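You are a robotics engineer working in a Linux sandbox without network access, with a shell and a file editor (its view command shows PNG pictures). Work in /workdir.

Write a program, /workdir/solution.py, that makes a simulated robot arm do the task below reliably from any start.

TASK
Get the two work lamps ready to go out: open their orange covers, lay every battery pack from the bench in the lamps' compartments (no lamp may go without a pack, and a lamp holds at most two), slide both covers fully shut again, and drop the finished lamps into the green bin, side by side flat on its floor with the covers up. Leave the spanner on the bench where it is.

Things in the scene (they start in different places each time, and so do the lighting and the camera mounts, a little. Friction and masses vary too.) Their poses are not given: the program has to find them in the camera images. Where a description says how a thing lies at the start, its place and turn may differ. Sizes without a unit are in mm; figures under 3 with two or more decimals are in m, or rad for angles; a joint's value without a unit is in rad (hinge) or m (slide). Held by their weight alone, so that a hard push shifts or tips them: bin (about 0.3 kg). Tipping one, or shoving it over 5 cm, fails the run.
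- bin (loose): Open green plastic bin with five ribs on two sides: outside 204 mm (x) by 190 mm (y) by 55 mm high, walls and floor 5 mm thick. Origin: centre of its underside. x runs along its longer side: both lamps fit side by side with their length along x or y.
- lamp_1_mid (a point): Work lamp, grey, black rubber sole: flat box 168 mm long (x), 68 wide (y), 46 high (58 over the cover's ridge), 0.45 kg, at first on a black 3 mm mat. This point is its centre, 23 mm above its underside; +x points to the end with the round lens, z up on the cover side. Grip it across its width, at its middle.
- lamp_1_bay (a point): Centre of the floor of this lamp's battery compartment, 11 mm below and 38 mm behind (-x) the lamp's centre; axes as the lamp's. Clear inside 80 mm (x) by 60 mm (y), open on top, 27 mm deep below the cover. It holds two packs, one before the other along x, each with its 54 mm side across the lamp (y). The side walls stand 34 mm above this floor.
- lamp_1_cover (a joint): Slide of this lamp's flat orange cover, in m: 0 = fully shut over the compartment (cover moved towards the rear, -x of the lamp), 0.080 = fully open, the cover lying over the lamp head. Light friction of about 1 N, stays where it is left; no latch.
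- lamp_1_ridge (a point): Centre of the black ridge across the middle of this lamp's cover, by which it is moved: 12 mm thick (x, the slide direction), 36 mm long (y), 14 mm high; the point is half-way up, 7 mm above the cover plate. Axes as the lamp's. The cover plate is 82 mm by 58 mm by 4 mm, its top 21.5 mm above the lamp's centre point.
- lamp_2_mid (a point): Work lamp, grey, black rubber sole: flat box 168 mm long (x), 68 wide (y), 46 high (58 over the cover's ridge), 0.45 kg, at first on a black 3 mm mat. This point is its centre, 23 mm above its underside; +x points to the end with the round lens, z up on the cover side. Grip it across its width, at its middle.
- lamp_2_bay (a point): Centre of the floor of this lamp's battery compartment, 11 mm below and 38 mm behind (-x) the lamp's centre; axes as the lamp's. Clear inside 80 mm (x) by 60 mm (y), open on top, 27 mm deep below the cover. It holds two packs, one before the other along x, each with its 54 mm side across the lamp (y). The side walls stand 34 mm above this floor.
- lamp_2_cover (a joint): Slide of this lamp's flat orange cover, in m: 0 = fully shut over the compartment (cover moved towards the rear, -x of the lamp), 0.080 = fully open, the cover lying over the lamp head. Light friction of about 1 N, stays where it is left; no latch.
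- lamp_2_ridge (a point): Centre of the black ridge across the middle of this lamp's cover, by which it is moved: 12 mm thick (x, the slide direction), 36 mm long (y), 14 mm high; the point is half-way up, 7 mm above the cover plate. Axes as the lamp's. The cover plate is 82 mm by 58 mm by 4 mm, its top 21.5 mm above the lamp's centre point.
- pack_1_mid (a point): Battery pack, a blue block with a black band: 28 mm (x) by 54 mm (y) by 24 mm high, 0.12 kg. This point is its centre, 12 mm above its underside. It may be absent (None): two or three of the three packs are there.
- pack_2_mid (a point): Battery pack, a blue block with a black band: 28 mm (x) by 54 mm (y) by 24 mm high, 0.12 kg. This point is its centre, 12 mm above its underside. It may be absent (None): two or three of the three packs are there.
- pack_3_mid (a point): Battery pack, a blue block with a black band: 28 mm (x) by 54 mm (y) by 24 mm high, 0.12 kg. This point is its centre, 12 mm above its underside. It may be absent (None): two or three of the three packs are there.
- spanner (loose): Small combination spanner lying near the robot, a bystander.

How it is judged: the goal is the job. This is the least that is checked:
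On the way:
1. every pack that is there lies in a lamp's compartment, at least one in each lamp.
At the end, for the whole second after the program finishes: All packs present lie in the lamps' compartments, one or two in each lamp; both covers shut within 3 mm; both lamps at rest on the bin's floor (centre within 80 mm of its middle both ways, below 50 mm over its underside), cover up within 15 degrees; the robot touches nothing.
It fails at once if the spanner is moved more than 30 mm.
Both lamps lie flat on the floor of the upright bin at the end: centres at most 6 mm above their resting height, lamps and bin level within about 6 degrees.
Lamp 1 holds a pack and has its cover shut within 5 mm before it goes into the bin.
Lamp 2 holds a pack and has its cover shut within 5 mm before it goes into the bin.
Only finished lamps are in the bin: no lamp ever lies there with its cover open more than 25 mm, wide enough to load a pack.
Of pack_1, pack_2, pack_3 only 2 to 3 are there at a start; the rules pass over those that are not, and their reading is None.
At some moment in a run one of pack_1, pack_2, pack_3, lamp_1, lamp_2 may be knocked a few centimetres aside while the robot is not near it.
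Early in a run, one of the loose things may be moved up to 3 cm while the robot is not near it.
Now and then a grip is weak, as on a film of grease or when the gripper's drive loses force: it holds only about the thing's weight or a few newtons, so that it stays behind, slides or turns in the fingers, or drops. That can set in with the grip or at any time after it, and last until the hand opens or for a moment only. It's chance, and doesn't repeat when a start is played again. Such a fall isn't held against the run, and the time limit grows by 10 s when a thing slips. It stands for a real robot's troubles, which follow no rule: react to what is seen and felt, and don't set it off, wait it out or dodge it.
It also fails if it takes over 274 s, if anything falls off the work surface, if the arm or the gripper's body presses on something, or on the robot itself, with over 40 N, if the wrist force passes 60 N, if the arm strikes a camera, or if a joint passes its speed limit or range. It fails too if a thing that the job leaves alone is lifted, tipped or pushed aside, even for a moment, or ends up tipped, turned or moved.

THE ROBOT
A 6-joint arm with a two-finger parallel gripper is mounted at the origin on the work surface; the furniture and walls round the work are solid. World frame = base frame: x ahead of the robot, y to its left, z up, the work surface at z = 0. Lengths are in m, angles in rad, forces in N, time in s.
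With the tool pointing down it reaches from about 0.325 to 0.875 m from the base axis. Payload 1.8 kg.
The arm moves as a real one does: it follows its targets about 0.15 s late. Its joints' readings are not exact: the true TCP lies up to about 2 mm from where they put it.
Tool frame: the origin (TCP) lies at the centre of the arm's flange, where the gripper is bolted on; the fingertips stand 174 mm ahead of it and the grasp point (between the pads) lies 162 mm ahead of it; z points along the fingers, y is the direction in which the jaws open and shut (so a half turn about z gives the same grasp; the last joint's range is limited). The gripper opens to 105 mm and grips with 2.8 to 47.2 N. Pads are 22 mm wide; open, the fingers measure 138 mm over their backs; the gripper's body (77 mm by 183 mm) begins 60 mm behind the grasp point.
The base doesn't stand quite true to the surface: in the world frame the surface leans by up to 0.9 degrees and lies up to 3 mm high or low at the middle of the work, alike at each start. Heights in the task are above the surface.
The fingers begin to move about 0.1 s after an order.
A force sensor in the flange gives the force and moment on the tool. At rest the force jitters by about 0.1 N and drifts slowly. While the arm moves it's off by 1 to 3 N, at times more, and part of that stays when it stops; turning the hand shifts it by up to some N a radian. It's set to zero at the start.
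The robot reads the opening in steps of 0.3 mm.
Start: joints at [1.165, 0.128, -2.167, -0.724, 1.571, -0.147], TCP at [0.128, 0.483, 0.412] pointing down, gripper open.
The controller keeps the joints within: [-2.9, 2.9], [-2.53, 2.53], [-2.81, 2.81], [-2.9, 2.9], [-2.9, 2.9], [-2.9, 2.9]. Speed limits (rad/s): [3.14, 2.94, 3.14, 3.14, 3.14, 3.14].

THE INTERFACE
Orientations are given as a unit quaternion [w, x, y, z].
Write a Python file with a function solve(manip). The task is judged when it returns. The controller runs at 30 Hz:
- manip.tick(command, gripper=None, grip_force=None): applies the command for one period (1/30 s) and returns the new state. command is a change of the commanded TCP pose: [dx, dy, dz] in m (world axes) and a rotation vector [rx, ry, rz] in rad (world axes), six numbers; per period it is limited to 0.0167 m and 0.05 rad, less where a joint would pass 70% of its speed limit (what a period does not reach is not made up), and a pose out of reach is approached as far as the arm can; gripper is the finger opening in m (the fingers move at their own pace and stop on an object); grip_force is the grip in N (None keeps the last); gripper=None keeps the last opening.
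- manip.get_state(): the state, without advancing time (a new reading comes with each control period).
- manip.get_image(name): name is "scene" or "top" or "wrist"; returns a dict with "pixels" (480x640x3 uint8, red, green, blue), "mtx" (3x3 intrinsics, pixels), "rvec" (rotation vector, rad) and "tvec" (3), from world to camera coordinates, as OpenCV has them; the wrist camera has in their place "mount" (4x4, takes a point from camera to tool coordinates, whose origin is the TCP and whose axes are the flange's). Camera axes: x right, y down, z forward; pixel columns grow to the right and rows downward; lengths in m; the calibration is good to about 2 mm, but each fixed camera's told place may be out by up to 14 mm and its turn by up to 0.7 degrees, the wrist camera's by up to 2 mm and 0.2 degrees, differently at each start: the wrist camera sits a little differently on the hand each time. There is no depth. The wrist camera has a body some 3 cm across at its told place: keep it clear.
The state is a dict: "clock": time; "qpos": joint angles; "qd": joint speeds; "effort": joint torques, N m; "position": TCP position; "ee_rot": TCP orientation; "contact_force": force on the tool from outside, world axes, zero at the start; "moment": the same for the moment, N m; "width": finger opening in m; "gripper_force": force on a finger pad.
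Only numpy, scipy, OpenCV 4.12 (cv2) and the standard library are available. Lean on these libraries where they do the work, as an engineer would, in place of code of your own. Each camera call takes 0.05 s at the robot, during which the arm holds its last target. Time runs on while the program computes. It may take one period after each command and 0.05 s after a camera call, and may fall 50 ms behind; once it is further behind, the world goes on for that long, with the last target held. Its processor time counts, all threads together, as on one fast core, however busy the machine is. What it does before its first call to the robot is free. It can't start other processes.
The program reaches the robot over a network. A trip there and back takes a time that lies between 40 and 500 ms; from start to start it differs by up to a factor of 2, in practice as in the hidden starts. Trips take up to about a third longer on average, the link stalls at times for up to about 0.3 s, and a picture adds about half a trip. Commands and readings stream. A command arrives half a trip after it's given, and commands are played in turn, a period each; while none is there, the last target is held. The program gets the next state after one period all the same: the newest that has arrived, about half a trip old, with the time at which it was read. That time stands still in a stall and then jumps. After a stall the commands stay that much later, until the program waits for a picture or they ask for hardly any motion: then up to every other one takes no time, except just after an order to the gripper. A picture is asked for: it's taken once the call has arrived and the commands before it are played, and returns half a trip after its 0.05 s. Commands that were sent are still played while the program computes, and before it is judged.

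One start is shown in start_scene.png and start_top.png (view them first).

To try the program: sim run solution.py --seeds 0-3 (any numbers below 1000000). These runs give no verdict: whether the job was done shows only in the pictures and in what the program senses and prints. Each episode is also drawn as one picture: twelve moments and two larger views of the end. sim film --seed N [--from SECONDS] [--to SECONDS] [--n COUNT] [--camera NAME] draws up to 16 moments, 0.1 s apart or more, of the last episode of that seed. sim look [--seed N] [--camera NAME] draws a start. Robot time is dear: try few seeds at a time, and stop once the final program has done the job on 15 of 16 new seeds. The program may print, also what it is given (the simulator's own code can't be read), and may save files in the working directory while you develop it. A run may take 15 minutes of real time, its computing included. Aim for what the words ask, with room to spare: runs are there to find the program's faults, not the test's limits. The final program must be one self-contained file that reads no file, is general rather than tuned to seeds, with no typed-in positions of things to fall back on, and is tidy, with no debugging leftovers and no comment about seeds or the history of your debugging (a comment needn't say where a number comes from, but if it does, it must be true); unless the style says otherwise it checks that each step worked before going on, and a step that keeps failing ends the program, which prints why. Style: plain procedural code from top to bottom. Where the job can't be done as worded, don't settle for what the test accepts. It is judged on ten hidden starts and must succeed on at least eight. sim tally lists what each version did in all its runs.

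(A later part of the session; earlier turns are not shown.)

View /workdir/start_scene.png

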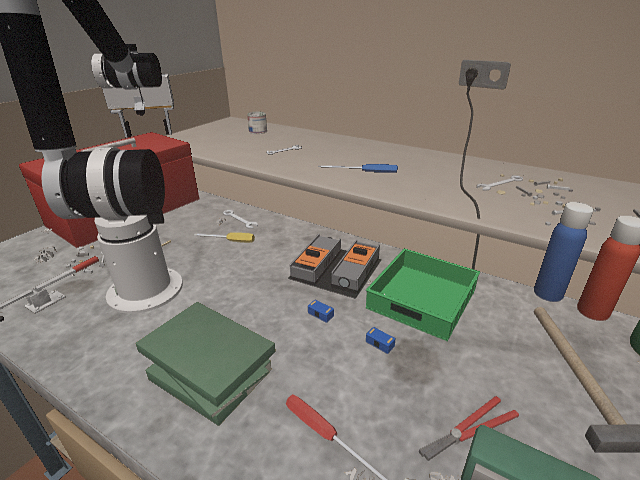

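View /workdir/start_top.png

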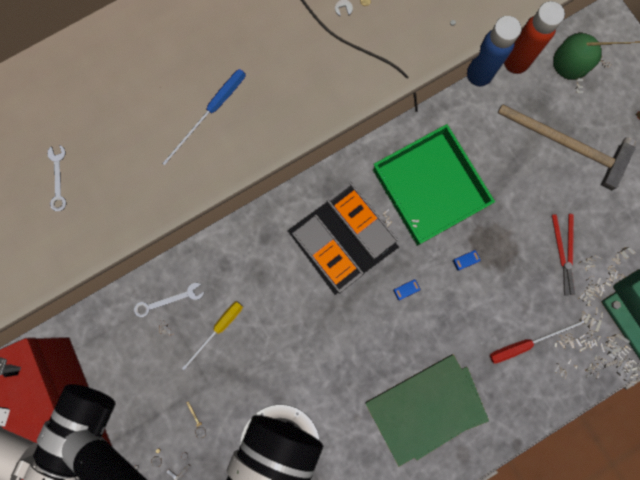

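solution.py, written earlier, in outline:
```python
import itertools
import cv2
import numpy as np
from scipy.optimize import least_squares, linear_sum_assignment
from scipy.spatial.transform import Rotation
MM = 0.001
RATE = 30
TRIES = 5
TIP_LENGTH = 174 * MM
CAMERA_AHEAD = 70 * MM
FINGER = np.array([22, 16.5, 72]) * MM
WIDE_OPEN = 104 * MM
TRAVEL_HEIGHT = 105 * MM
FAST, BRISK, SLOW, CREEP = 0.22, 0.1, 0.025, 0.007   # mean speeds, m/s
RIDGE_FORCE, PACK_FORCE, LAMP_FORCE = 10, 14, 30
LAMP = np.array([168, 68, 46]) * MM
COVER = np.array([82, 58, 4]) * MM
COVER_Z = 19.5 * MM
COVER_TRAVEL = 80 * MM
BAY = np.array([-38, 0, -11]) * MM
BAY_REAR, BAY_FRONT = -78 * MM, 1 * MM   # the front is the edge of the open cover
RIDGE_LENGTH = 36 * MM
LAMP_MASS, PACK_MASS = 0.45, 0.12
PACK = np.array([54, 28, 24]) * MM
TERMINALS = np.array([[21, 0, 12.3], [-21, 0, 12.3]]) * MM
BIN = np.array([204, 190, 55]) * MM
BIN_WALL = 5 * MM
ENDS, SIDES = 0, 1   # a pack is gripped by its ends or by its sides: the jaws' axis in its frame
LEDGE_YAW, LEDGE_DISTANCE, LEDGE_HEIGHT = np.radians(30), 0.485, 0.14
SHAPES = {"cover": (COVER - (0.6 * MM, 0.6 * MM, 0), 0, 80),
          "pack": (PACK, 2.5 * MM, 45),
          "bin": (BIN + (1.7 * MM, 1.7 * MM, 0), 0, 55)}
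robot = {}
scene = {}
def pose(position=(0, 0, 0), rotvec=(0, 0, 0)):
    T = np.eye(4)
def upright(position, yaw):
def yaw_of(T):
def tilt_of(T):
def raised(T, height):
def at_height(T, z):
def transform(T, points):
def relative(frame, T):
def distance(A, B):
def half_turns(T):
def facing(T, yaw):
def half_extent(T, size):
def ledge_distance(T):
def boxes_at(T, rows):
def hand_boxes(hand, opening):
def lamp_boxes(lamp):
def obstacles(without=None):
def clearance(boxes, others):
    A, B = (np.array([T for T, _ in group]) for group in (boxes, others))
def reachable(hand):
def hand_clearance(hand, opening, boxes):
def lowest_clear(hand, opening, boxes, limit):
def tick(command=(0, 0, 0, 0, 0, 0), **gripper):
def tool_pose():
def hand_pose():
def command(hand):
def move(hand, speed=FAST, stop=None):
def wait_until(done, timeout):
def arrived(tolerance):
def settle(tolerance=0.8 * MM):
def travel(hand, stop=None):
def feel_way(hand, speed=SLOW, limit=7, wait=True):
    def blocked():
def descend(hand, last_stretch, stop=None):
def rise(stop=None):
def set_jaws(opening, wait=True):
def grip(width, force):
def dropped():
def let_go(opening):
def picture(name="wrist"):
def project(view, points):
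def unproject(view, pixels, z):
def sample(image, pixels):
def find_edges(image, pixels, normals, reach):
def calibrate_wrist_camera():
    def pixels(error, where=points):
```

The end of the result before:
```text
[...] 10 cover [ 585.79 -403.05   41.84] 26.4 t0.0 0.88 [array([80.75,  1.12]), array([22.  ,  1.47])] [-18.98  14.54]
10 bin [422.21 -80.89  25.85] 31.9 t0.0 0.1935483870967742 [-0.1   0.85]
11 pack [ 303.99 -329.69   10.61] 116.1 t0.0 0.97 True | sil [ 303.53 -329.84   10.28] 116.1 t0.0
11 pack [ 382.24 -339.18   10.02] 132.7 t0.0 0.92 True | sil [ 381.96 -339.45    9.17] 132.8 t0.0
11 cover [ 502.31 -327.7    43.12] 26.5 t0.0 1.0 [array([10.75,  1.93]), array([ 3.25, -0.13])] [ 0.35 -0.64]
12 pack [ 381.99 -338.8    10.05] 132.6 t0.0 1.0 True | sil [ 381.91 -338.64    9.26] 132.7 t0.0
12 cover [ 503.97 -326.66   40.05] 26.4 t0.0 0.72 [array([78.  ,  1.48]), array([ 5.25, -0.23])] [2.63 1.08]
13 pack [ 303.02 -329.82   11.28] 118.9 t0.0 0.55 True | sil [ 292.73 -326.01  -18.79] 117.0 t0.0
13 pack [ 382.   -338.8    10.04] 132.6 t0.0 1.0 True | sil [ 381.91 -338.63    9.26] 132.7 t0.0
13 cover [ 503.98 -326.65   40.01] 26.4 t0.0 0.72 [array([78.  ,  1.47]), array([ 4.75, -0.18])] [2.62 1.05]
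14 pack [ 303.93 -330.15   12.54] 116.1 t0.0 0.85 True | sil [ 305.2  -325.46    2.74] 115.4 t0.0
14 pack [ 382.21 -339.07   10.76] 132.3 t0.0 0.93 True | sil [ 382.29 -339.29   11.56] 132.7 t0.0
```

```bash
cd /workdir; time sim run dev.py --seeds 2
```

```text
seed 2: ran (59.63 s, 0.07 s of it while the program computed)
  peaks (forces smoothed over 0.04 s; joint_speed as a share of its limit): {'wrist_N': 23.55, 'joint_speed': 0.33}
  printed:
       0.1 s  found the bin, two lamps and 3 packs
       3.9 s      [1] calibrate_wrist_camera True [ 0.7 -0.4 -0.1]
       5.3 s      [2] look_at_bin [ 468.7 -156.    26.7] y31.7 t0.0
       7.9 s      [4] look_at_lamp lamp 1 [ 526.4 -315.5   25.1] y26.4 t0.0 s=11.5 []
      12.9 s      [6] look_at_lamp lamp 2 [ 571.  -409.7   24. ] y-153.7 t0.0 s=22.0 []
      13.2 s      [7] look_at_lamp lamp 2 [ 571.2 -409.4   24.1] y-153.7 t0.0 s=22.0 []
      18.3 s      [7] grip True w36.0 f10.0
      19.5 s      [7] feel_way BLOCKED [ 583.6 -404.5   49.7] y26.2 t0.1 goal [ 532.2 -428.6   50.6] y26.3 t0.0
      24.6 s      [8] look_at_lamp lamp 2 [ 575.5 -408.1   24.4] y-153.9 t0.0 s=27.8 []
      28.4 s      [8] grip True w35.7 f10.0
      30.2 s      [8] feel_way BLOCKED [ 581.9 -404.8   50.7] y26.0 t0.2 goal [ 536.5 -427.3   50.9] y26.1 t0.0
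      33.5 s      [9] look_at_lamp lamp 2 [ 575.3 -407.8   24.2] y-154.0 t0.0 s=31.0 []
      37.3 s      [9] grip True w35.7 f10.0
      39.1 s      [9] feel_way BLOCKED [ 576.5 -407.1   50.3] y25.8 t0.2 goal [ 536.2 -426.9   50.7] y26.0 t0.0
      42.9 s      [10] look_at_lamp lamp 2 [ 575.  -407.4   23.8] y-154.0 t0.0 s=36.8 []
      47.8 s      [10] grip True w36.0 f10.0
      49.0 s      [10] feel_way BLOCKED [ 574.1 -407.7   49.8] y25.9 t0.1 goal [ 535.9 -426.5   50.3] y26.0 t0.0
      51.9 s      [11] look_at_lamp lamp 2 [ 574.9 -407.    24.5] y-154.0 t0.0 s=37.8 []
      55.5 s      [11] grip True w35.7 f10.0
      57.3 s      [11] feel_way BLOCKED [ 571.6 -408.4   50.8] y25.9 t0.2 goal [ 535.8 -426.    51. ] y26.0 t0.0
      58.2 s  stopping: could not slide the cover of lamp 2 open in 5 tries
    /workdir/d/run_220016298.pkl
seed 2 drawn, picture: /workdir/pics/film_4_2.png
1 run

real	0m37.194s
user	0m0.020s
sys	0m0.012s
```

```bash
cd /workdir; cat > lg.py <<'E'
import pickle,sys,numpy as np,cv2,glob,os
np.set_printoptions(linewidth=200,suppress=True,precision=1)
from solution import *
f=sys.argv[1] if sys.argv[1]!='-' else max(glob.glob('d/run*'),key=os.path.getmtime)
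pics,log=pickle.load(open(f,'rb'))
if sys.argv[2]=='p':
    I=[cv2.putText(pics[int(i)]['pixels'][...,::-1].copy(),f"{i} t={pics[int(i)]['state']['clock']:.1f}",(5,470),0,.8,(0,255,255),2) for i in sys.argv[3:]]
    while len(I)%3:I.append(I[0]*0)
    cv2.imwrite('m.png',np.vstack([np.hstack(I[k:k+3]) for k in range(0,len(I),3)]))
else:
    for s,k,aim in [l for l in log if float(sys.argv[2])<l[0]['clock']<float(sys.argv[3])][::int(sys.argv[4])]:
        robot['state']=s;print('%.2f'%s['clock'],aim[:3,3]*1e3,(hand_pose()-aim)[:3,3]*1e3,s['contact_force'],s['moment']*100,'%.1f %.1f'%(s['width']*1e3,s['gripper_force']),k or '')
E
python3 lg.py - 16.8 20.5 2; python3 lg.py - p 7 8 9
```

View /workdir/m.png

```text
16.96 [ 585.6 -402.3   62.6] [ 0.1 -0.1  0.2] [-1.5 -1.   0.1] [-0.  -2.  -2.9] 45.0 0.0 
17.02 [ 585.6 -402.3   62.4] [ 0.  -0.4  0.7] [-1.1 -1.2  0. ] [ 1.  -1.8 -2.6] 45.0 0.0 
17.09 [ 585.6 -402.3   61. ] [-0.1 -0.7  2.2] [-1.5 -1.2 -0. ] [ 0.5 -1.2 -3.1] 45.0 0.0 
17.15 [ 585.6 -402.3   58.7] [-0.2 -0.7  4.4] [-1.6 -1.  -0.2] [ 0.7 -2.6 -3.1] 45.0 0.0 
17.22 [ 585.6 -402.3   56.2] [-0.4 -0.5  6.8] [-1.6 -1.1 -0.2] [ 1.3 -1.2 -3. ] 45.0 0.0 
17.29 [ 585.6 -402.3   54.3] [-0.1 -0.8  9. ] [-1.4 -1.  -0.3] [ 1.5 -1.4 -3.1] 45.0 0.0 
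17.36 [ 585.6 -402.3   53.6] [ 0.4 -1.2 10.4] [-1.8 -0.7  0. ] [ 0.4 -2.  -2.7] 45.0 0.0 
17.43 [ 585.6 -402.3   53.4] [ 0.9 -1.7 10.5] [-1.8 -1.1  0.1] [ 0.5 -1.6 -2.6] 45.0 0.0 
17.49 [ 585.6 -402.3   52.9] [ 0.7 -1.5  8.4] [-1.3 -1.7 -0. ] [ 0.9 -2.5 -2.7] 45.0 0.0 
17.56 [ 585.6 -402.3   52.3] [ 0.1 -1.   5.6] [-1.1 -1.1  0.5] [ 1.1 -1.5 -3.3] 45.0 0.0 
17.62 [ 585.6 -402.3   51.5] [-0.4 -0.6  3.5] [-1.4 -1.7  0.6] [ 0.5 -2.  -2.7] 45.0 0.0 
17.69 [ 585.6 -402.3   51. ] [-0.6 -0.4  2.5] [-1.5 -1.5  0.3] [ 0.2 -2.  -2.9] 45.0 0.0 
17.76 [ 585.6 -402.3   50.6] [-0.7 -0.3  1.8] [-1.3 -1.4  0.2] [ 0.6 -2.1 -3.2] 45.0 0.0 
17.82 [ 585.6 -402.3   50.6] [-0.7 -0.3  1.1] [-1.4 -1.   0.3] [-0.4 -2.7 -3.4] 45.0 0.0 
17.89 [ 585.6 -402.3   50.6] [-0.8 -0.2  0.4] [-1.6 -1.3  0.2] [ 0.3 -2.3 -2.8] 45.0 0.0 {'gripper': 0.0, 'grip_force': 10}
17.96 [ 585.6 -402.3   50.6] [-0.8 -0.2 -0.1] [-1.7 -1.5  0.2] [-0.2 -2.4 -2.7] 45.0 0.0 
18.02 [ 585.6 -402.3   50.6] [-0.9 -0.2 -0.4] [-1.7 -1.6  0.6] [-0.  -2.1 -3. ] 45.0 0.0 
18.09 [ 585.6 -402.3   50.6] [-0.9 -0.1 -0.4] [-1.3 -1.5  0.3] [ 0.1 -2.1 -3.3] 42.7 0.0 
18.15 [ 585.6 -402.3   50.6] [-0.7 -0.3 -0.2] [ 1.7 -2.2 -5.5] [  8.5 -17.8  -2.7] 36.0 10.0 
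18.23 [ 585.6 -402.3   50.6] [-0.7 -0.2 -0.3] [-0.7 -2.5 -0.7] [-15.1 -11.4  -1.7] 36.0 10.0 
18.29 [ 585.6 -402.3   50.6] [-0.7 -0.2 -0.3] [-0.8 -2.4 -0.6] [-18.4 -10.1  -2.1] 36.0 10.0 
18.35 [ 585.6 -402.3   50.6] [-0.7 -0.2 -0.3] [-0.7 -2.4 -0.9] [-15.2 -10.   -1.2] 36.0 10.0 
18.43 [ 585.1 -402.5   50.6] [-0.2  0.1 -0.3] [-1.1 -2.3 -0.8] [-15.7 -10.7  -2.1] 36.0 10.0 
18.48 [ 583.7 -403.2   50.6] [ 1.2  0.8 -0.3] [-0.8 -2.2 -0.8] [-15.5 -10.3  -1.4] 36.0 10.0 
18.56 [ 581.4 -404.4   50.6] [ 3.5  1.9 -0.3] [-0.9 -2.3 -0.8] [-15.6 -10.6  -1.3] 36.0 10.0 
18.62 [ 578.2 -405.9   50.6] [ 6.6  3.4 -0.3] [ 0.3 -1.5 -0.8] [ -1.2 -25.   -1.2] 36.0 10.0 
18.68 [ 574.4 -407.8   50.6] [10.   4.7 -0.3] [-0.1  0.2 -1.3] [33.9 -9.2 -5.3] 36.0 10.0 
18.76 [ 570.  -410.    50.6] [12.8  5.4 -0.5] [-4.5  8.2 11.7] [185.9  64.7 -12. ] 36.0 10.0 
18.82 [ 576.1 -407.4   50.3] [ 4.7  1.8 -0.7] [-5.6 11.8 19.7] [255.9  96.2  -3.4] 36.0 10.0 
18.89 [ 584.6 -403.7   50.1] [-7.1 -3.5 -0.8] [-4.8  9.9 18.1] [222.2  77.4  -2.9] 36.0 10.0 
18.96 [ 584.6 -403.7   50.1] [-9.4 -4.8 -0.7] [-5.   6.5 12.8] [166.4  80.7  -1.5] 36.0 10.0 
18.97 [ 584.6 -403.7   50.1] [-9.3 -4.8 -0.7] [-5.2  6.6 13.6] [164.9  91.7  -1.8] 36.0 10.0 
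18.97 [ 584.6 -403.7   50.1] [-9.3 -4.8 -0.7] [-5.2  6.6 13.6] [164.9  91.7  -1.8] 36.0 10.0 
19.16 [ 584.6 -403.7   50.1] [-5.6 -4.8 -0.6] [-4.1  1.1  0.8] [52.9 44.4 -2.6] 36.0 10.0 
19.23 [ 584.6 -403.7   50.1] [-4.3 -4.1 -0.6] [-2.7 -1.6 -1.4] [ 7.5 21.4 -5.9] 36.0 10.0 
19.29 [ 584.6 -403.7   50.1] [-3.3 -3.3 -0.5] [-2.4 -2.4 -2.8] [-11.4  12.3  -0.2] 36.0 10.0 
19.36 [ 584.6 -403.7   50.1] [-2.5 -2.4 -0.5] [-2.2 -2.  -3.7] [-7.4  7.9 -0.2] 36.0 10.0 
19.43 [ 584.6 -403.7   50.1] [-1.8 -1.6 -0.5] [-2.1 -2.  -4.3] [-4.4  6.  -0.2] 36.0 10.0 
19.49 [ 584.6 -403.7   50.1] [-1.3 -1.  -0.4] [-2.1 -1.8 -4.3] [-1.8  4.7 -0.5] 36.0 10.0 
19.56 [ 584.6 -403.7   50.1] [-0.9 -0.6 -0.4] [-2.1 -1.7 -4.3] [-0.9  5.2 -1.6] 36.0 10.0 {'gripper': 0.045000000000000005}
19.62 [ 584.6 -403.7   50.1] [-0.6 -0.4 -0.3] [-2.4 -1.9 -4.4] [-0.9  3.7 -1.4] 36.0 10.0 
19.69 [ 584.6 -403.7   50.1] [-0.6 -0.4 -0.2] [-2.4 -1.8 -4.2] [ 1.5  5.2 -3.2] 36.0 10.0 
19.76 [ 584.6 -403.7   50.1] [-0.3 -0.5  0.1] [-1.8 -1.7  0.6] [ 0.8 -1.7 -3.1] 37.9 0.0 
19.82 [ 584.6 -403.7   50.1] [ 0.1 -0.7  0.5] [-1.7 -1.4  0.2] [ 0.2 -2.6 -2.8] 43.3 0.0 
19.89 [ 584.6 -403.7   50.1] [ 0.2 -0.7  0.5] [-1.9 -1.5 -0.3] [ 1.3 -1.8 -3.5] 44.7 0.0 
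19.96 [ 584.6 -403.7   52.4] [ 0.2 -0.7 -1.9] [-1.6 -1.2 -0.1] [ 1.1 -1.  -3.2] 45.0 0.0 
20.01 [ 584.6 -403.7   59.2] [ 0.2 -0.7 -8.6] [-1.9 -1.4 -0.3] [ 0.6 -2.  -3.2] 45.0 0.0 
20.09 [ 584.6 -403.7   69. ] [  0.2  -0.7 -18.5] [-1.6 -1.4  0.4] [-0.8 -3.3 -3.3] 45.0 0.0 
20.16 [ 584.6 -403.7   80.4] [ -1.    0.3 -31. ] [-1.5 -1.3 -0.9] [ 1.7 -1.4 -3.7] 45.0 0.0 
20.23 [ 584.6 -403.7   91.3] [ -2.    1.1 -39.1] [-1.  -0.8 -2.3] [ 1.6 -1.4 -2.5] 45.0 0.0 
20.29 [ 584.6 -403.7   99.8] [ -1.9   1.1 -38.5] [-1.6 -2.1 -1.5] [ 1.8 -2.4 -2.9] 45.0 0.0 
20.36 [ 584.6 -403.7  104.4] [ -1.4   0.6 -30.1] [-1.5 -1.9 -0.5] [ 1.  -2.6 -3.4] 45.0 0.0 
20.43 [ 584.6 -403.7  105. ] [ -0.5  -0.1 -17.4] [-1.9 -1.6  0.5] [ 1.  -1.8 -2.6] 45.0 0.0 {'gripper': 0.10400000000000001}
20.49 [ 584.1 -403.9  105.2] [ 0.8 -0.5 -6.9] [-1.6 -0.4  0.4] [ 0.7 -1.8 -3. ] 45.0 0.0
```

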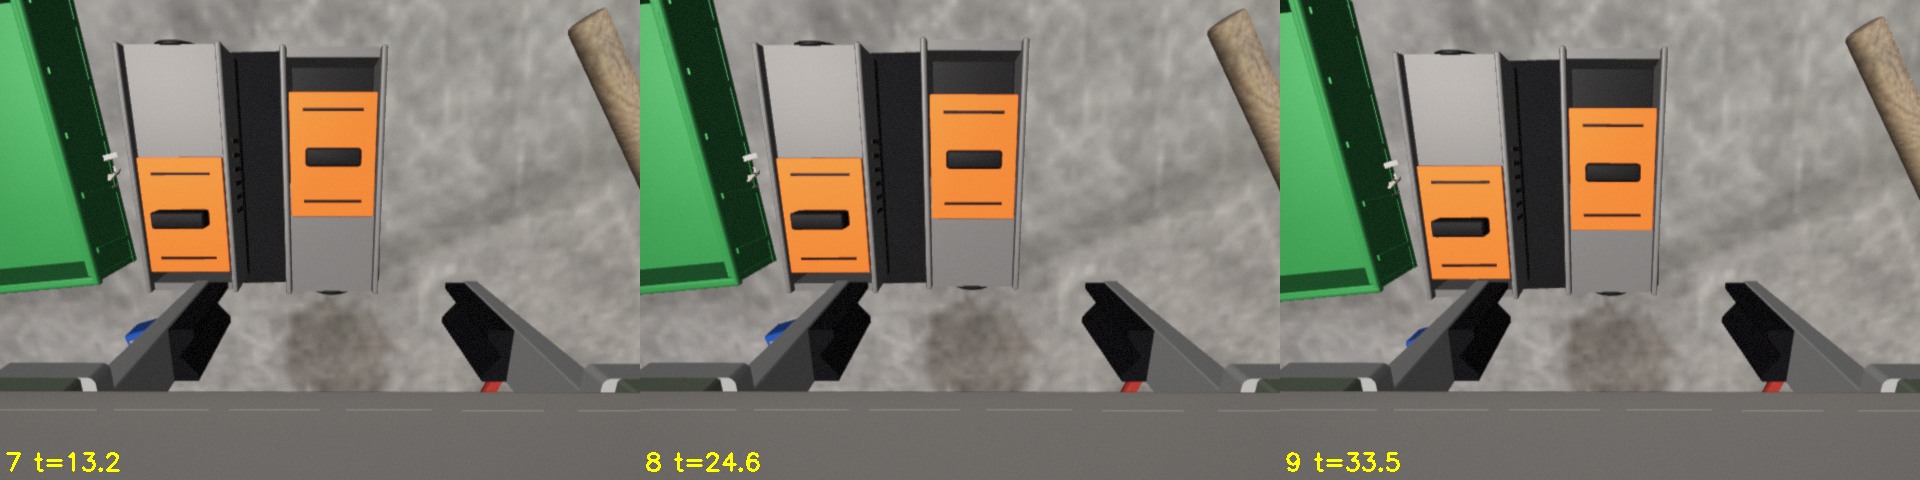

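```bash
cd /workdir; python3 lg.py - 13.2 17.1 3 | cut -c1-75; python3 lg.py - 25.5 28 2| cut -c1-75; python3 - <<'E'
import pickle,glob,numpy as np
np.set_printoptions(linewidth=200,suppress=True,precision=2)
pics,log=pickle.load(open(glob.glob('/workdir/d/run*')[0],'rb'))
L=[s for s,_,_ in log if 16.4<s['clock']<18.1]
for s in L[::2]:print(round(s['clock'],2),(s['qpos']-L[0]['qpos'])*1e3,s['qd']*1e3,s['effort'][:4])
E
```

```text
13.26 [ 526.2 -431.8  130. ] [-0.2  0.3 -0.1] [-1.3 -0.9  0.2] [ 1.  -2.2 -
13.36 [ 528.5 -430.7  129. ] [-2.1 -0.3  0.5] [-1.3 -1.5  0. ] [ 1.3 -2.  -
13.46 [ 539.4 -425.2  124.4] [-12.9  -5.4   4.3] [-1.6 -2.1  0.6] [-1.6 -0.
13.56 [ 555.9 -417.   117.5] [-27.4 -10.6   8.3] [-2.6 -1.6  0.6] [-0.8  4.
13.66 [ 572.4 -408.8  110.6] [-33.7 -13.4  10.6] [-1.9 -1.7  0.5] [ 0.9 -0.
13.76 [ 583.3 -403.4  106. ] [-27.8 -12.1   9.5] [-1.9 -2.3 -0.3] [ 0.4 -2.
13.86 [ 585.6 -402.3  105. ] [-13.7  -5.5   3.4] [-1.2 -1.9 -1.1] [ 2.1 -6.
13.96 [ 585.6 -402.3  105. ] [-3.2 -0.3 -1.4] [-1.1 -0.5  0.1] [ 3.7 -8.3 -
14.06 [ 585.6 -402.3  102.6] [0.1 1.1 0.4] [-1.7 -1.5 -0.1] [ 2.8 -3.3 -3.5
14.16 [ 585.6 -402.3   91.3] [ 0.6  0.8 12.2] [-1.5 -1.5  0.3] [-0.  -2.3 -
14.25 [ 585.6 -402.3   76.3] [ 0.4  0.9 26.2] [-1.5 -1.4  1. ] [ 0.4 -2.4 -
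14.35 [ 585.6 -402.3   65. ] [ 1.5 -0.  30.6] [-1.7 -1.7  0.9] [ 0.  -2.7 -
14.46 [ 585.6 -402.3   62.6] [ 2.1 -0.6 17.2] [-1.6 -1.   0.1] [ 0.5 -2.4 -
14.56 [ 585.6 -402.3   62.6] [ 1.5 -0.1  3.3] [-1.8 -0.9 -1. ] [-0.2 -1.9 -
14.66 [ 585.6 -402.3   62.6] [ 0.7  0.6 -2. ] [-1.1 -0.8 -0. ] [ 0.7 -2.1 -
14.76 [ 585.6 -402.3   62.6] [ 0.9  0.5 -1.8] [-1.2 -1.5  0.3] [ 0.1 -2.3 -
14.86 [ 585.6 -402.3   62.6] [ 0.5  0.8 -2.1] [-1.5 -1.2  0.1] [ 0.  -2.  -
14.96 [ 585.6 -402.3   62.6] [ 0.3  1.  -2.4] [-1.6 -1.5  0.2] [ 0.4 -1.7 -
15.05 [ 585.6 -402.3   62.6] [ 0.2  1.1 -2.5] [-1.2 -1.3  0.3] [-1.1 -1.8 -
15.16 [ 585.6 -402.3   62.6] [ 0.1  1.2 -2.6] [-1.6 -1.1  0.3] [ 0.4 -2.  -
15.26 [ 585.6 -402.3   62.6] [ 0.   1.2 -2.7] [-1.6 -1.2  0.3] [ 0.  -1.7 -
15.36 [ 585.6 -402.3   62.6] [ 0.1  1.2 -2.2] [-1.6 -1.   0.4] [-0.3 -1.9 -
15.46 [ 585.6 -402.3   62.6] [ 0.4  0.9 -1.1] [-1.5 -1.2  0.2] [ 0.4 -2.5 -
15.56 [ 585.6 -402.3   62.6] [ 0.5  0.8 -0.6] [-1.8 -1.2  0.3] [-0.1 -1.6 -
15.66 [ 585.6 -402.3   62.6] [ 0.5  0.8 -0.5] [-1.6 -1.2  0.2] [-0.2 -2.4 -
15.76 [ 585.6 -402.3   62.6] [ 0.5  0.8 -0.5] [-1.6 -1.   0.4] [ 0.6 -2.  -
15.86 [ 585.6 -402.3   62.6] [ 0.5  0.8 -0.5] [-1.7 -1.1  0.3] [ 0.4 -2.1 -
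15.96 [ 585.6 -402.3   62.6] [ 0.5  0.8 -0.5] [-1.5 -1.   0.3] [-0.  -1.8 -
16.06 [ 585.6 -402.3   62.6] [ 0.5  0.8 -0.5] [-1.6 -1.1  0.4] [ 0.1 -2.2 -
16.16 [ 585.6 -402.3   62.6] [ 0.5  0.8 -0.5] [-1.7 -1.   0.3] [-0.1 -1.8 -
16.26 [ 585.6 -402.3   62.6] [ 0.5  0.8 -0.5] [-1.5 -1.1 -0. ] [-0.  -1.8 -
16.36 [ 585.6 -402.3   62.6] [ 0.5  0.8 -0.5] [-1.7 -1.1  0.2] [ 0.3 -1.9 -
16.45 [ 586.1 -401.5   62.1] [0. 0. 0.] [-1.6 -1.2  0.3] [-0.  -2.3 -2.4] 4
16.56 [ 585.6 -402.3   62.6] [ 0.5  0.8 -0.5] [-1.5 -1.   0.3] [-0.1 -1.9 -
16.66 [ 585.6 -402.3   62.6] [ 0.5  0.8 -0.5] [-1.2 -0.9  0.3] [ 0.1 -2.1 -
16.75 [ 585.6 -402.3   62.6] [ 0.5  0.8 -0.5] [-1.5 -1.1  0.3] [-0.  -1.9 -
16.79 [ 585.6 -402.3   62.6] [ 0.5  0.8 -0.5] [-1.4 -1.2  0.2] [-0.1 -1.5 -
16.96 [ 585.6 -402.3   62.6] [ 0.1 -0.1  0.2] [-1.5 -1.   0.1] [-0.  -2.  -
17.06 [ 585.6 -402.3   61.9] [-0.  -0.6  1.3] [-1.2 -1.2 -0. ] [-0.3 -1.8 -
25.52 [ 584.7 -403.6  105. ] [-0.5 -0.5  1.2] [-1.8 -1.4  0.2] [ 1.8 -5.3 -
25.58 [ 584.7 -403.6  102.6] [ 0.7 -0.   3.2] [-1.6 -1.5  0.5] [ 1.3 -4.3 -
25.65 [ 584.7 -403.6   95.9] [0.7 0.1 9.7] [-2.1 -1.5  0.3] [ 0.2 -1.8 -3.5
25.72 [ 584.7 -403.6   86.5] [ 0.7  0.1 18.9] [-1.8 -1.9  1.3] [-1.  -3.  -
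25.78 [ 584.7 -403.6   76.5] [ 0.2  0.5 25.8] [-1.6 -1.   0.8] [ 1.6  0.7 -
25.85 [ 584.7 -403.6   68.2] [ 0.9 -0.1 28.9] [-1.7 -1.5  1.3] [-0.3 -2.2 -
25.92 [ 584.7 -403.6   63.5] [ 1.7 -0.8 25.3] [-0.4 -2.1  0. ] [ 0.1 -2.4 -
25.98 [ 584.7 -403.6   62.9] [ 1.9 -0.9 15.6] [-1.4 -1.8 -0.2] [-0.1 -2.6 -
26.05 [ 584.7 -403.6   62.9] [ 1.6 -0.6  6.4] [-2.  -0.8 -0.3] [-0.4 -2.7 -
26.12 [ 584.7 -403.6   62.9] [ 1.  -0.2  0.5] [-1.7 -2.3 -0.1] [-0. -3. -3.
26.18 [ 584.7 -403.6   62.9] [ 0.6  0.2 -1.4] [-1.8 -1.7 -0.4] [ 1.1 -1.2 -
26.25 [ 584.7 -403.6   62.9] [ 0.7  0.1 -1.2] [-1.7 -1.7  0.5] [-0.6 -2.5 -
26.31 [ 584.7 -403.6   62.9] [ 0.6  0.2 -1.3] [-1.8 -1.9  0.4] [-0.1 -2.2 -
26.38 [ 584.7 -403.6   62.9] [ 0.4  0.4 -1.5] [-1.8 -1.8  0.2] [ 0.2 -2.5 -
26.43 [ 584.7 -403.6   62.9] [ 0.2  0.5 -1.7] [-1.6 -1.7  0.5] [ 0.  -2.2 -
26.52 [ 584.7 -403.6   62.9] [ 0.1  0.6 -1.9] [-1.6 -1.7  0.1] [ 0.2 -2.4 -
26.58 [ 584.7 -403.6   62.9] [ 0.   0.7 -1.9] [-1.8 -2.   0.2] [ 0.7 -2.6 -
26.65 [ 584.7 -403.6   62.9] [-0.   0.7 -2. ] [-1.6 -2.   0.3] [ 0.2 -2.6 -
26.71 [ 584.7 -403.6   62.9] [-0.1  0.8 -2. ] [-1.7 -1.8  0.1] [-0.2 -2.5 -
26.77 [ 584.7 -403.6   62.9] [-0.1  0.8 -2.1] [-1.6 -1.9  0.3] [ 0.4 -1.9 -
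26.84 [ 584.7 -403.6   62.9] [-0.1  0.8 -1.9] [-1.6 -2.1  0.1] [ 0.3 -2.9 -
26.92 [ 584.7 -403.6   62.9] [ 0.1  0.6 -1. ] [-2.  -1.8  0.1] [ 0.4 -1.9 -
26.98 [ 584.7 -403.6   62.9] [ 0.3  0.5 -0.4] [-2.  -1.5 -0.2] [ 0.1 -2.  -
27.04 [ 584.7 -403.6   62.7] [0.3 0.4 0.2] [-1.8 -1.5 -0.1] [ 0.3 -2.  -3.6
27.12 [ 584.7 -403.6   61.3] [0.4 0.4 1.7] [-1.8 -1.7 -0. ] [ 0.7 -2.2 -3.5
27.18 [ 584.7 -403.6   59. ] [0.4 0.4 4. ] [-1.7 -1.5  0. ] [ 0.4 -1.7 -3.4
27.25 [ 584.7 -403.6   56.5] [0.5 0.3 6.6] [-1.6 -1.5 -0.5] [ 1.8 -0.8 -3.5
27.31 [ 584.7 -403.6   54.6] [ 1.  -0.1  9.2] [-1.9 -1.3  0. ] [ 1.1 -2.4 -
27.38 [ 584.7 -403.6   53.9] [ 1.6 -0.9 10.7] [-2.1 -1.1 -0. ] [-0.9 -2.1 -
27.45 [ 584.7 -403.6   53.7] [ 1.9 -1.1  9.8] [-2.1 -1.5  0.2] [-0.3 -2.2 -
27.52 [ 584.7 -403.6   53.2] [ 1.4 -0.7  7.2] [-1.3 -1.2  0.1] [-0.  -1.8 -
27.58 [ 584.7 -403.6   52.6] [ 0.8 -0.2  4.7] [-1.6 -1.7 -0.5] [ 0.6 -1.6 -
27.65 [ 584.7 -403.6   51.8] [0.5 0.1 3.4] [-1.9 -1.6  0.3] [-0.  -2.  -2.9
27.72 [ 584.7 -403.6   51.2] [0.4 0.2 2.8] [-1.4 -1.   0.7] [-1.  -2.1 -2.9
27.78 [ 584.7 -403.6   50.9] [0.4 0.2 2.4] [-1.4 -1.5  0.7] [-0.2 -2.  -3. 
27.84 [ 584.7 -403.6   50.9] [0.3 0.2 1.8] [-1.9 -1.3  0.2] [-0.1 -2.  -2.8
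27.92 [ 584.7 -403.6   50.9] [0.3 0.3 1. ] [-1.7 -1.4  0.4] [ 0.9 -1.7 -3. 
27.98 [ 584.7 -403.6   50.9] [0.2 0.3 0.4] [-1.3 -1.2  0.3] [ 0.2 -2.4 -3.1
16.42 [0. 0. 0. 0. 0. 0.] [ 0.8   0.72  0.24 -3.54 -1.49  1.93] [ -7.07 -51.31   2.57  -6.2 ]
16.49 [ 0.   -0.   -0.    0.   -0.01 -0.  ] [-0.06 -0.08  0.58  1.39  0.89 -0.5 ] [ -7.54 -51.33   2.56  -6.16]
16.56 [ 0. -0. -0.  0. -0. -0.] [-2.91  0.53  0.99  0.12  1.59  1.15] [ -7.8  -51.32   2.55  -6.19]
16.62 [ 0. -0. -0.  0. -0. -0.] [-0.43  0.06  1.71  0.55 -0.23 -1.04] [ -9.84 -52.89   2.27  -6.25]
16.69 [-0.    0.   -0.01  0.   -0.01 -0.  ] [-2.76  0.41 -0.56 -2.49 -0.13 -0.29] [-11.61 -54.01   1.95  -6.33]
16.75 [ 0.   -0.   -0.    0.   -0.01 -0.01] [ 1.96 -0.75  1.31  0.62 -1.87  0.22] [-12.64 -54.6    1.73  -6.38]
16.79 [-0.   -0.   -0.    0.   -0.01 -0.  ] [ 1.11 -1.05 -2.24  1.25 -0.2   1.42] [-13.38 -55.04   1.63  -6.4 ]
16.79 [-0.   -0.   -0.    0.   -0.01 -0.  ] [ 1.11 -1.05 -2.24  1.25 -0.2   1.42] [-13.38 -55.04   1.63  -6.4 ]
16.96 [-1.29 -0.98 -0.    0.   -0.01 -0.  ] [-16.31 -10.29   1.44  -1.59   0.93  -1.39] [-10.97 -50.93   1.15  -6.54]
17.02 [-1.96 -1.44 -0.    0.    0.77 -0.01] [-8.81 -3.62 -2.05  2.86  0.34  0.15] [-10.91 -50.55   0.98  -6.58]
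17.09 [-2.38 -1.63 -0.    0.    0.77 -0.  ] [-3.25 -0.56 -1.81  0.43  0.18 -0.5 ] [-11.01 -51.04   0.76  -6.63]
17.15 [-2.5  -1.62 -0.57 -0.72  0.78 -0.  ] [ -0.75   0.99 -17.6  -24.33  -0.28   0.13] [-11.13 -50.8    2.81  -6.01]
17.22 [-2.53 -1.61 -1.43 -1.53  0.77 -0.  ] [  0.62  -0.02  -6.53 -13.68  -0.12  -0.47] [-11.2  -46.03   3.26  -6.18]
17.29 [-2.54 -1.62 -1.49 -3.33  0.77 -0.  ] [  0.89  -1.06  -0.72 -39.33  -0.06   0.17] [-11.08 -31.66   3.45  -6.22]
17.36 [-2.53 -1.62 -1.49 -6.66  0.78 -0.01] [ -0.29  -0.22  -0.2  -59.43   0.62  -1.07] [-10.97 -13.1    3.89  -6.17]
17.43 [ -2.53  -0.16  -1.44 -11.18   0.77  -0.01] [  0.98  48.4   -0.22 -62.38   0.74   1.13] [-10.89  -7.42   4.37  -5.89]
17.49 [ -2.53   4.42  -1.47 -14.63   0.78  -0.  ] [  2.18  82.75  -1.03 -37.08  -0.14  -1.52] [-10.78 -13.58   4.83  -5.97]
17.56 [ -2.53   9.93  -1.5  -16.52   0.77  -0.  ] [ -1.64  77.36  -0.57 -21.94  -1.79  -1.14] [-10.68 -20.06   5.29  -6.16]
17.62 [ -2.54  14.23  -1.5  -17.84   0.78  -0.  ] [  2.46  50.51   0.64 -16.37   0.07  -1.08] [-10.56 -21.38   5.79  -6.21]
17.69 [ -2.53  16.96  -1.49 -19.25   0.77  -0.  ] [ -0.07  31.38  -0.15 -21.56  -0.56   0.13] [-10.47 -19.8    6.3   -6.17]
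17.76 [ -2.53  18.75  -1.48 -20.7    0.78  -0.  ] [ -0.9   22.09   0.5  -18.78  -0.32  -1.15] [-10.39 -18.21   6.84  -6.13]
17.82 [ -2.53  20.2   -1.47 -22.02   0.77  -0.  ] [  0.71  19.96  -0.94 -17.91  -1.84   1.76] [-10.3  -17.79   7.39  -6.1 ]
17.89 [ -2.54  21.47  -1.47 -23.01   0.77  -0.  ] [ -0.58  17.04  -1.83 -12.78  -1.14  -0.06] [-10.21 -18.38   7.97  -6.1 ]
17.96 [ -2.53  22.39  -1.47 -23.56   0.77  -0.  ] [-0.31 10.46  1.6  -5.17  1.78  0.34] [-10.09 -18.88   8.49  -6.1 ]
18.02 [ -2.54  22.82  -1.47 -23.8    0.78  -0.  ] [ 0.22  4.58  2.1  -4.   -1.18 -0.63] [-10.01 -18.69   8.99  -6.12]
18.09 [ -2.53  22.97  -1.47 -23.96   0.77  -0.  ] [ 0.61 -0.13 -2.12 -0.36 -1.32  0.52] [ -9.9  -18.09   9.59  -6.1 ]
```

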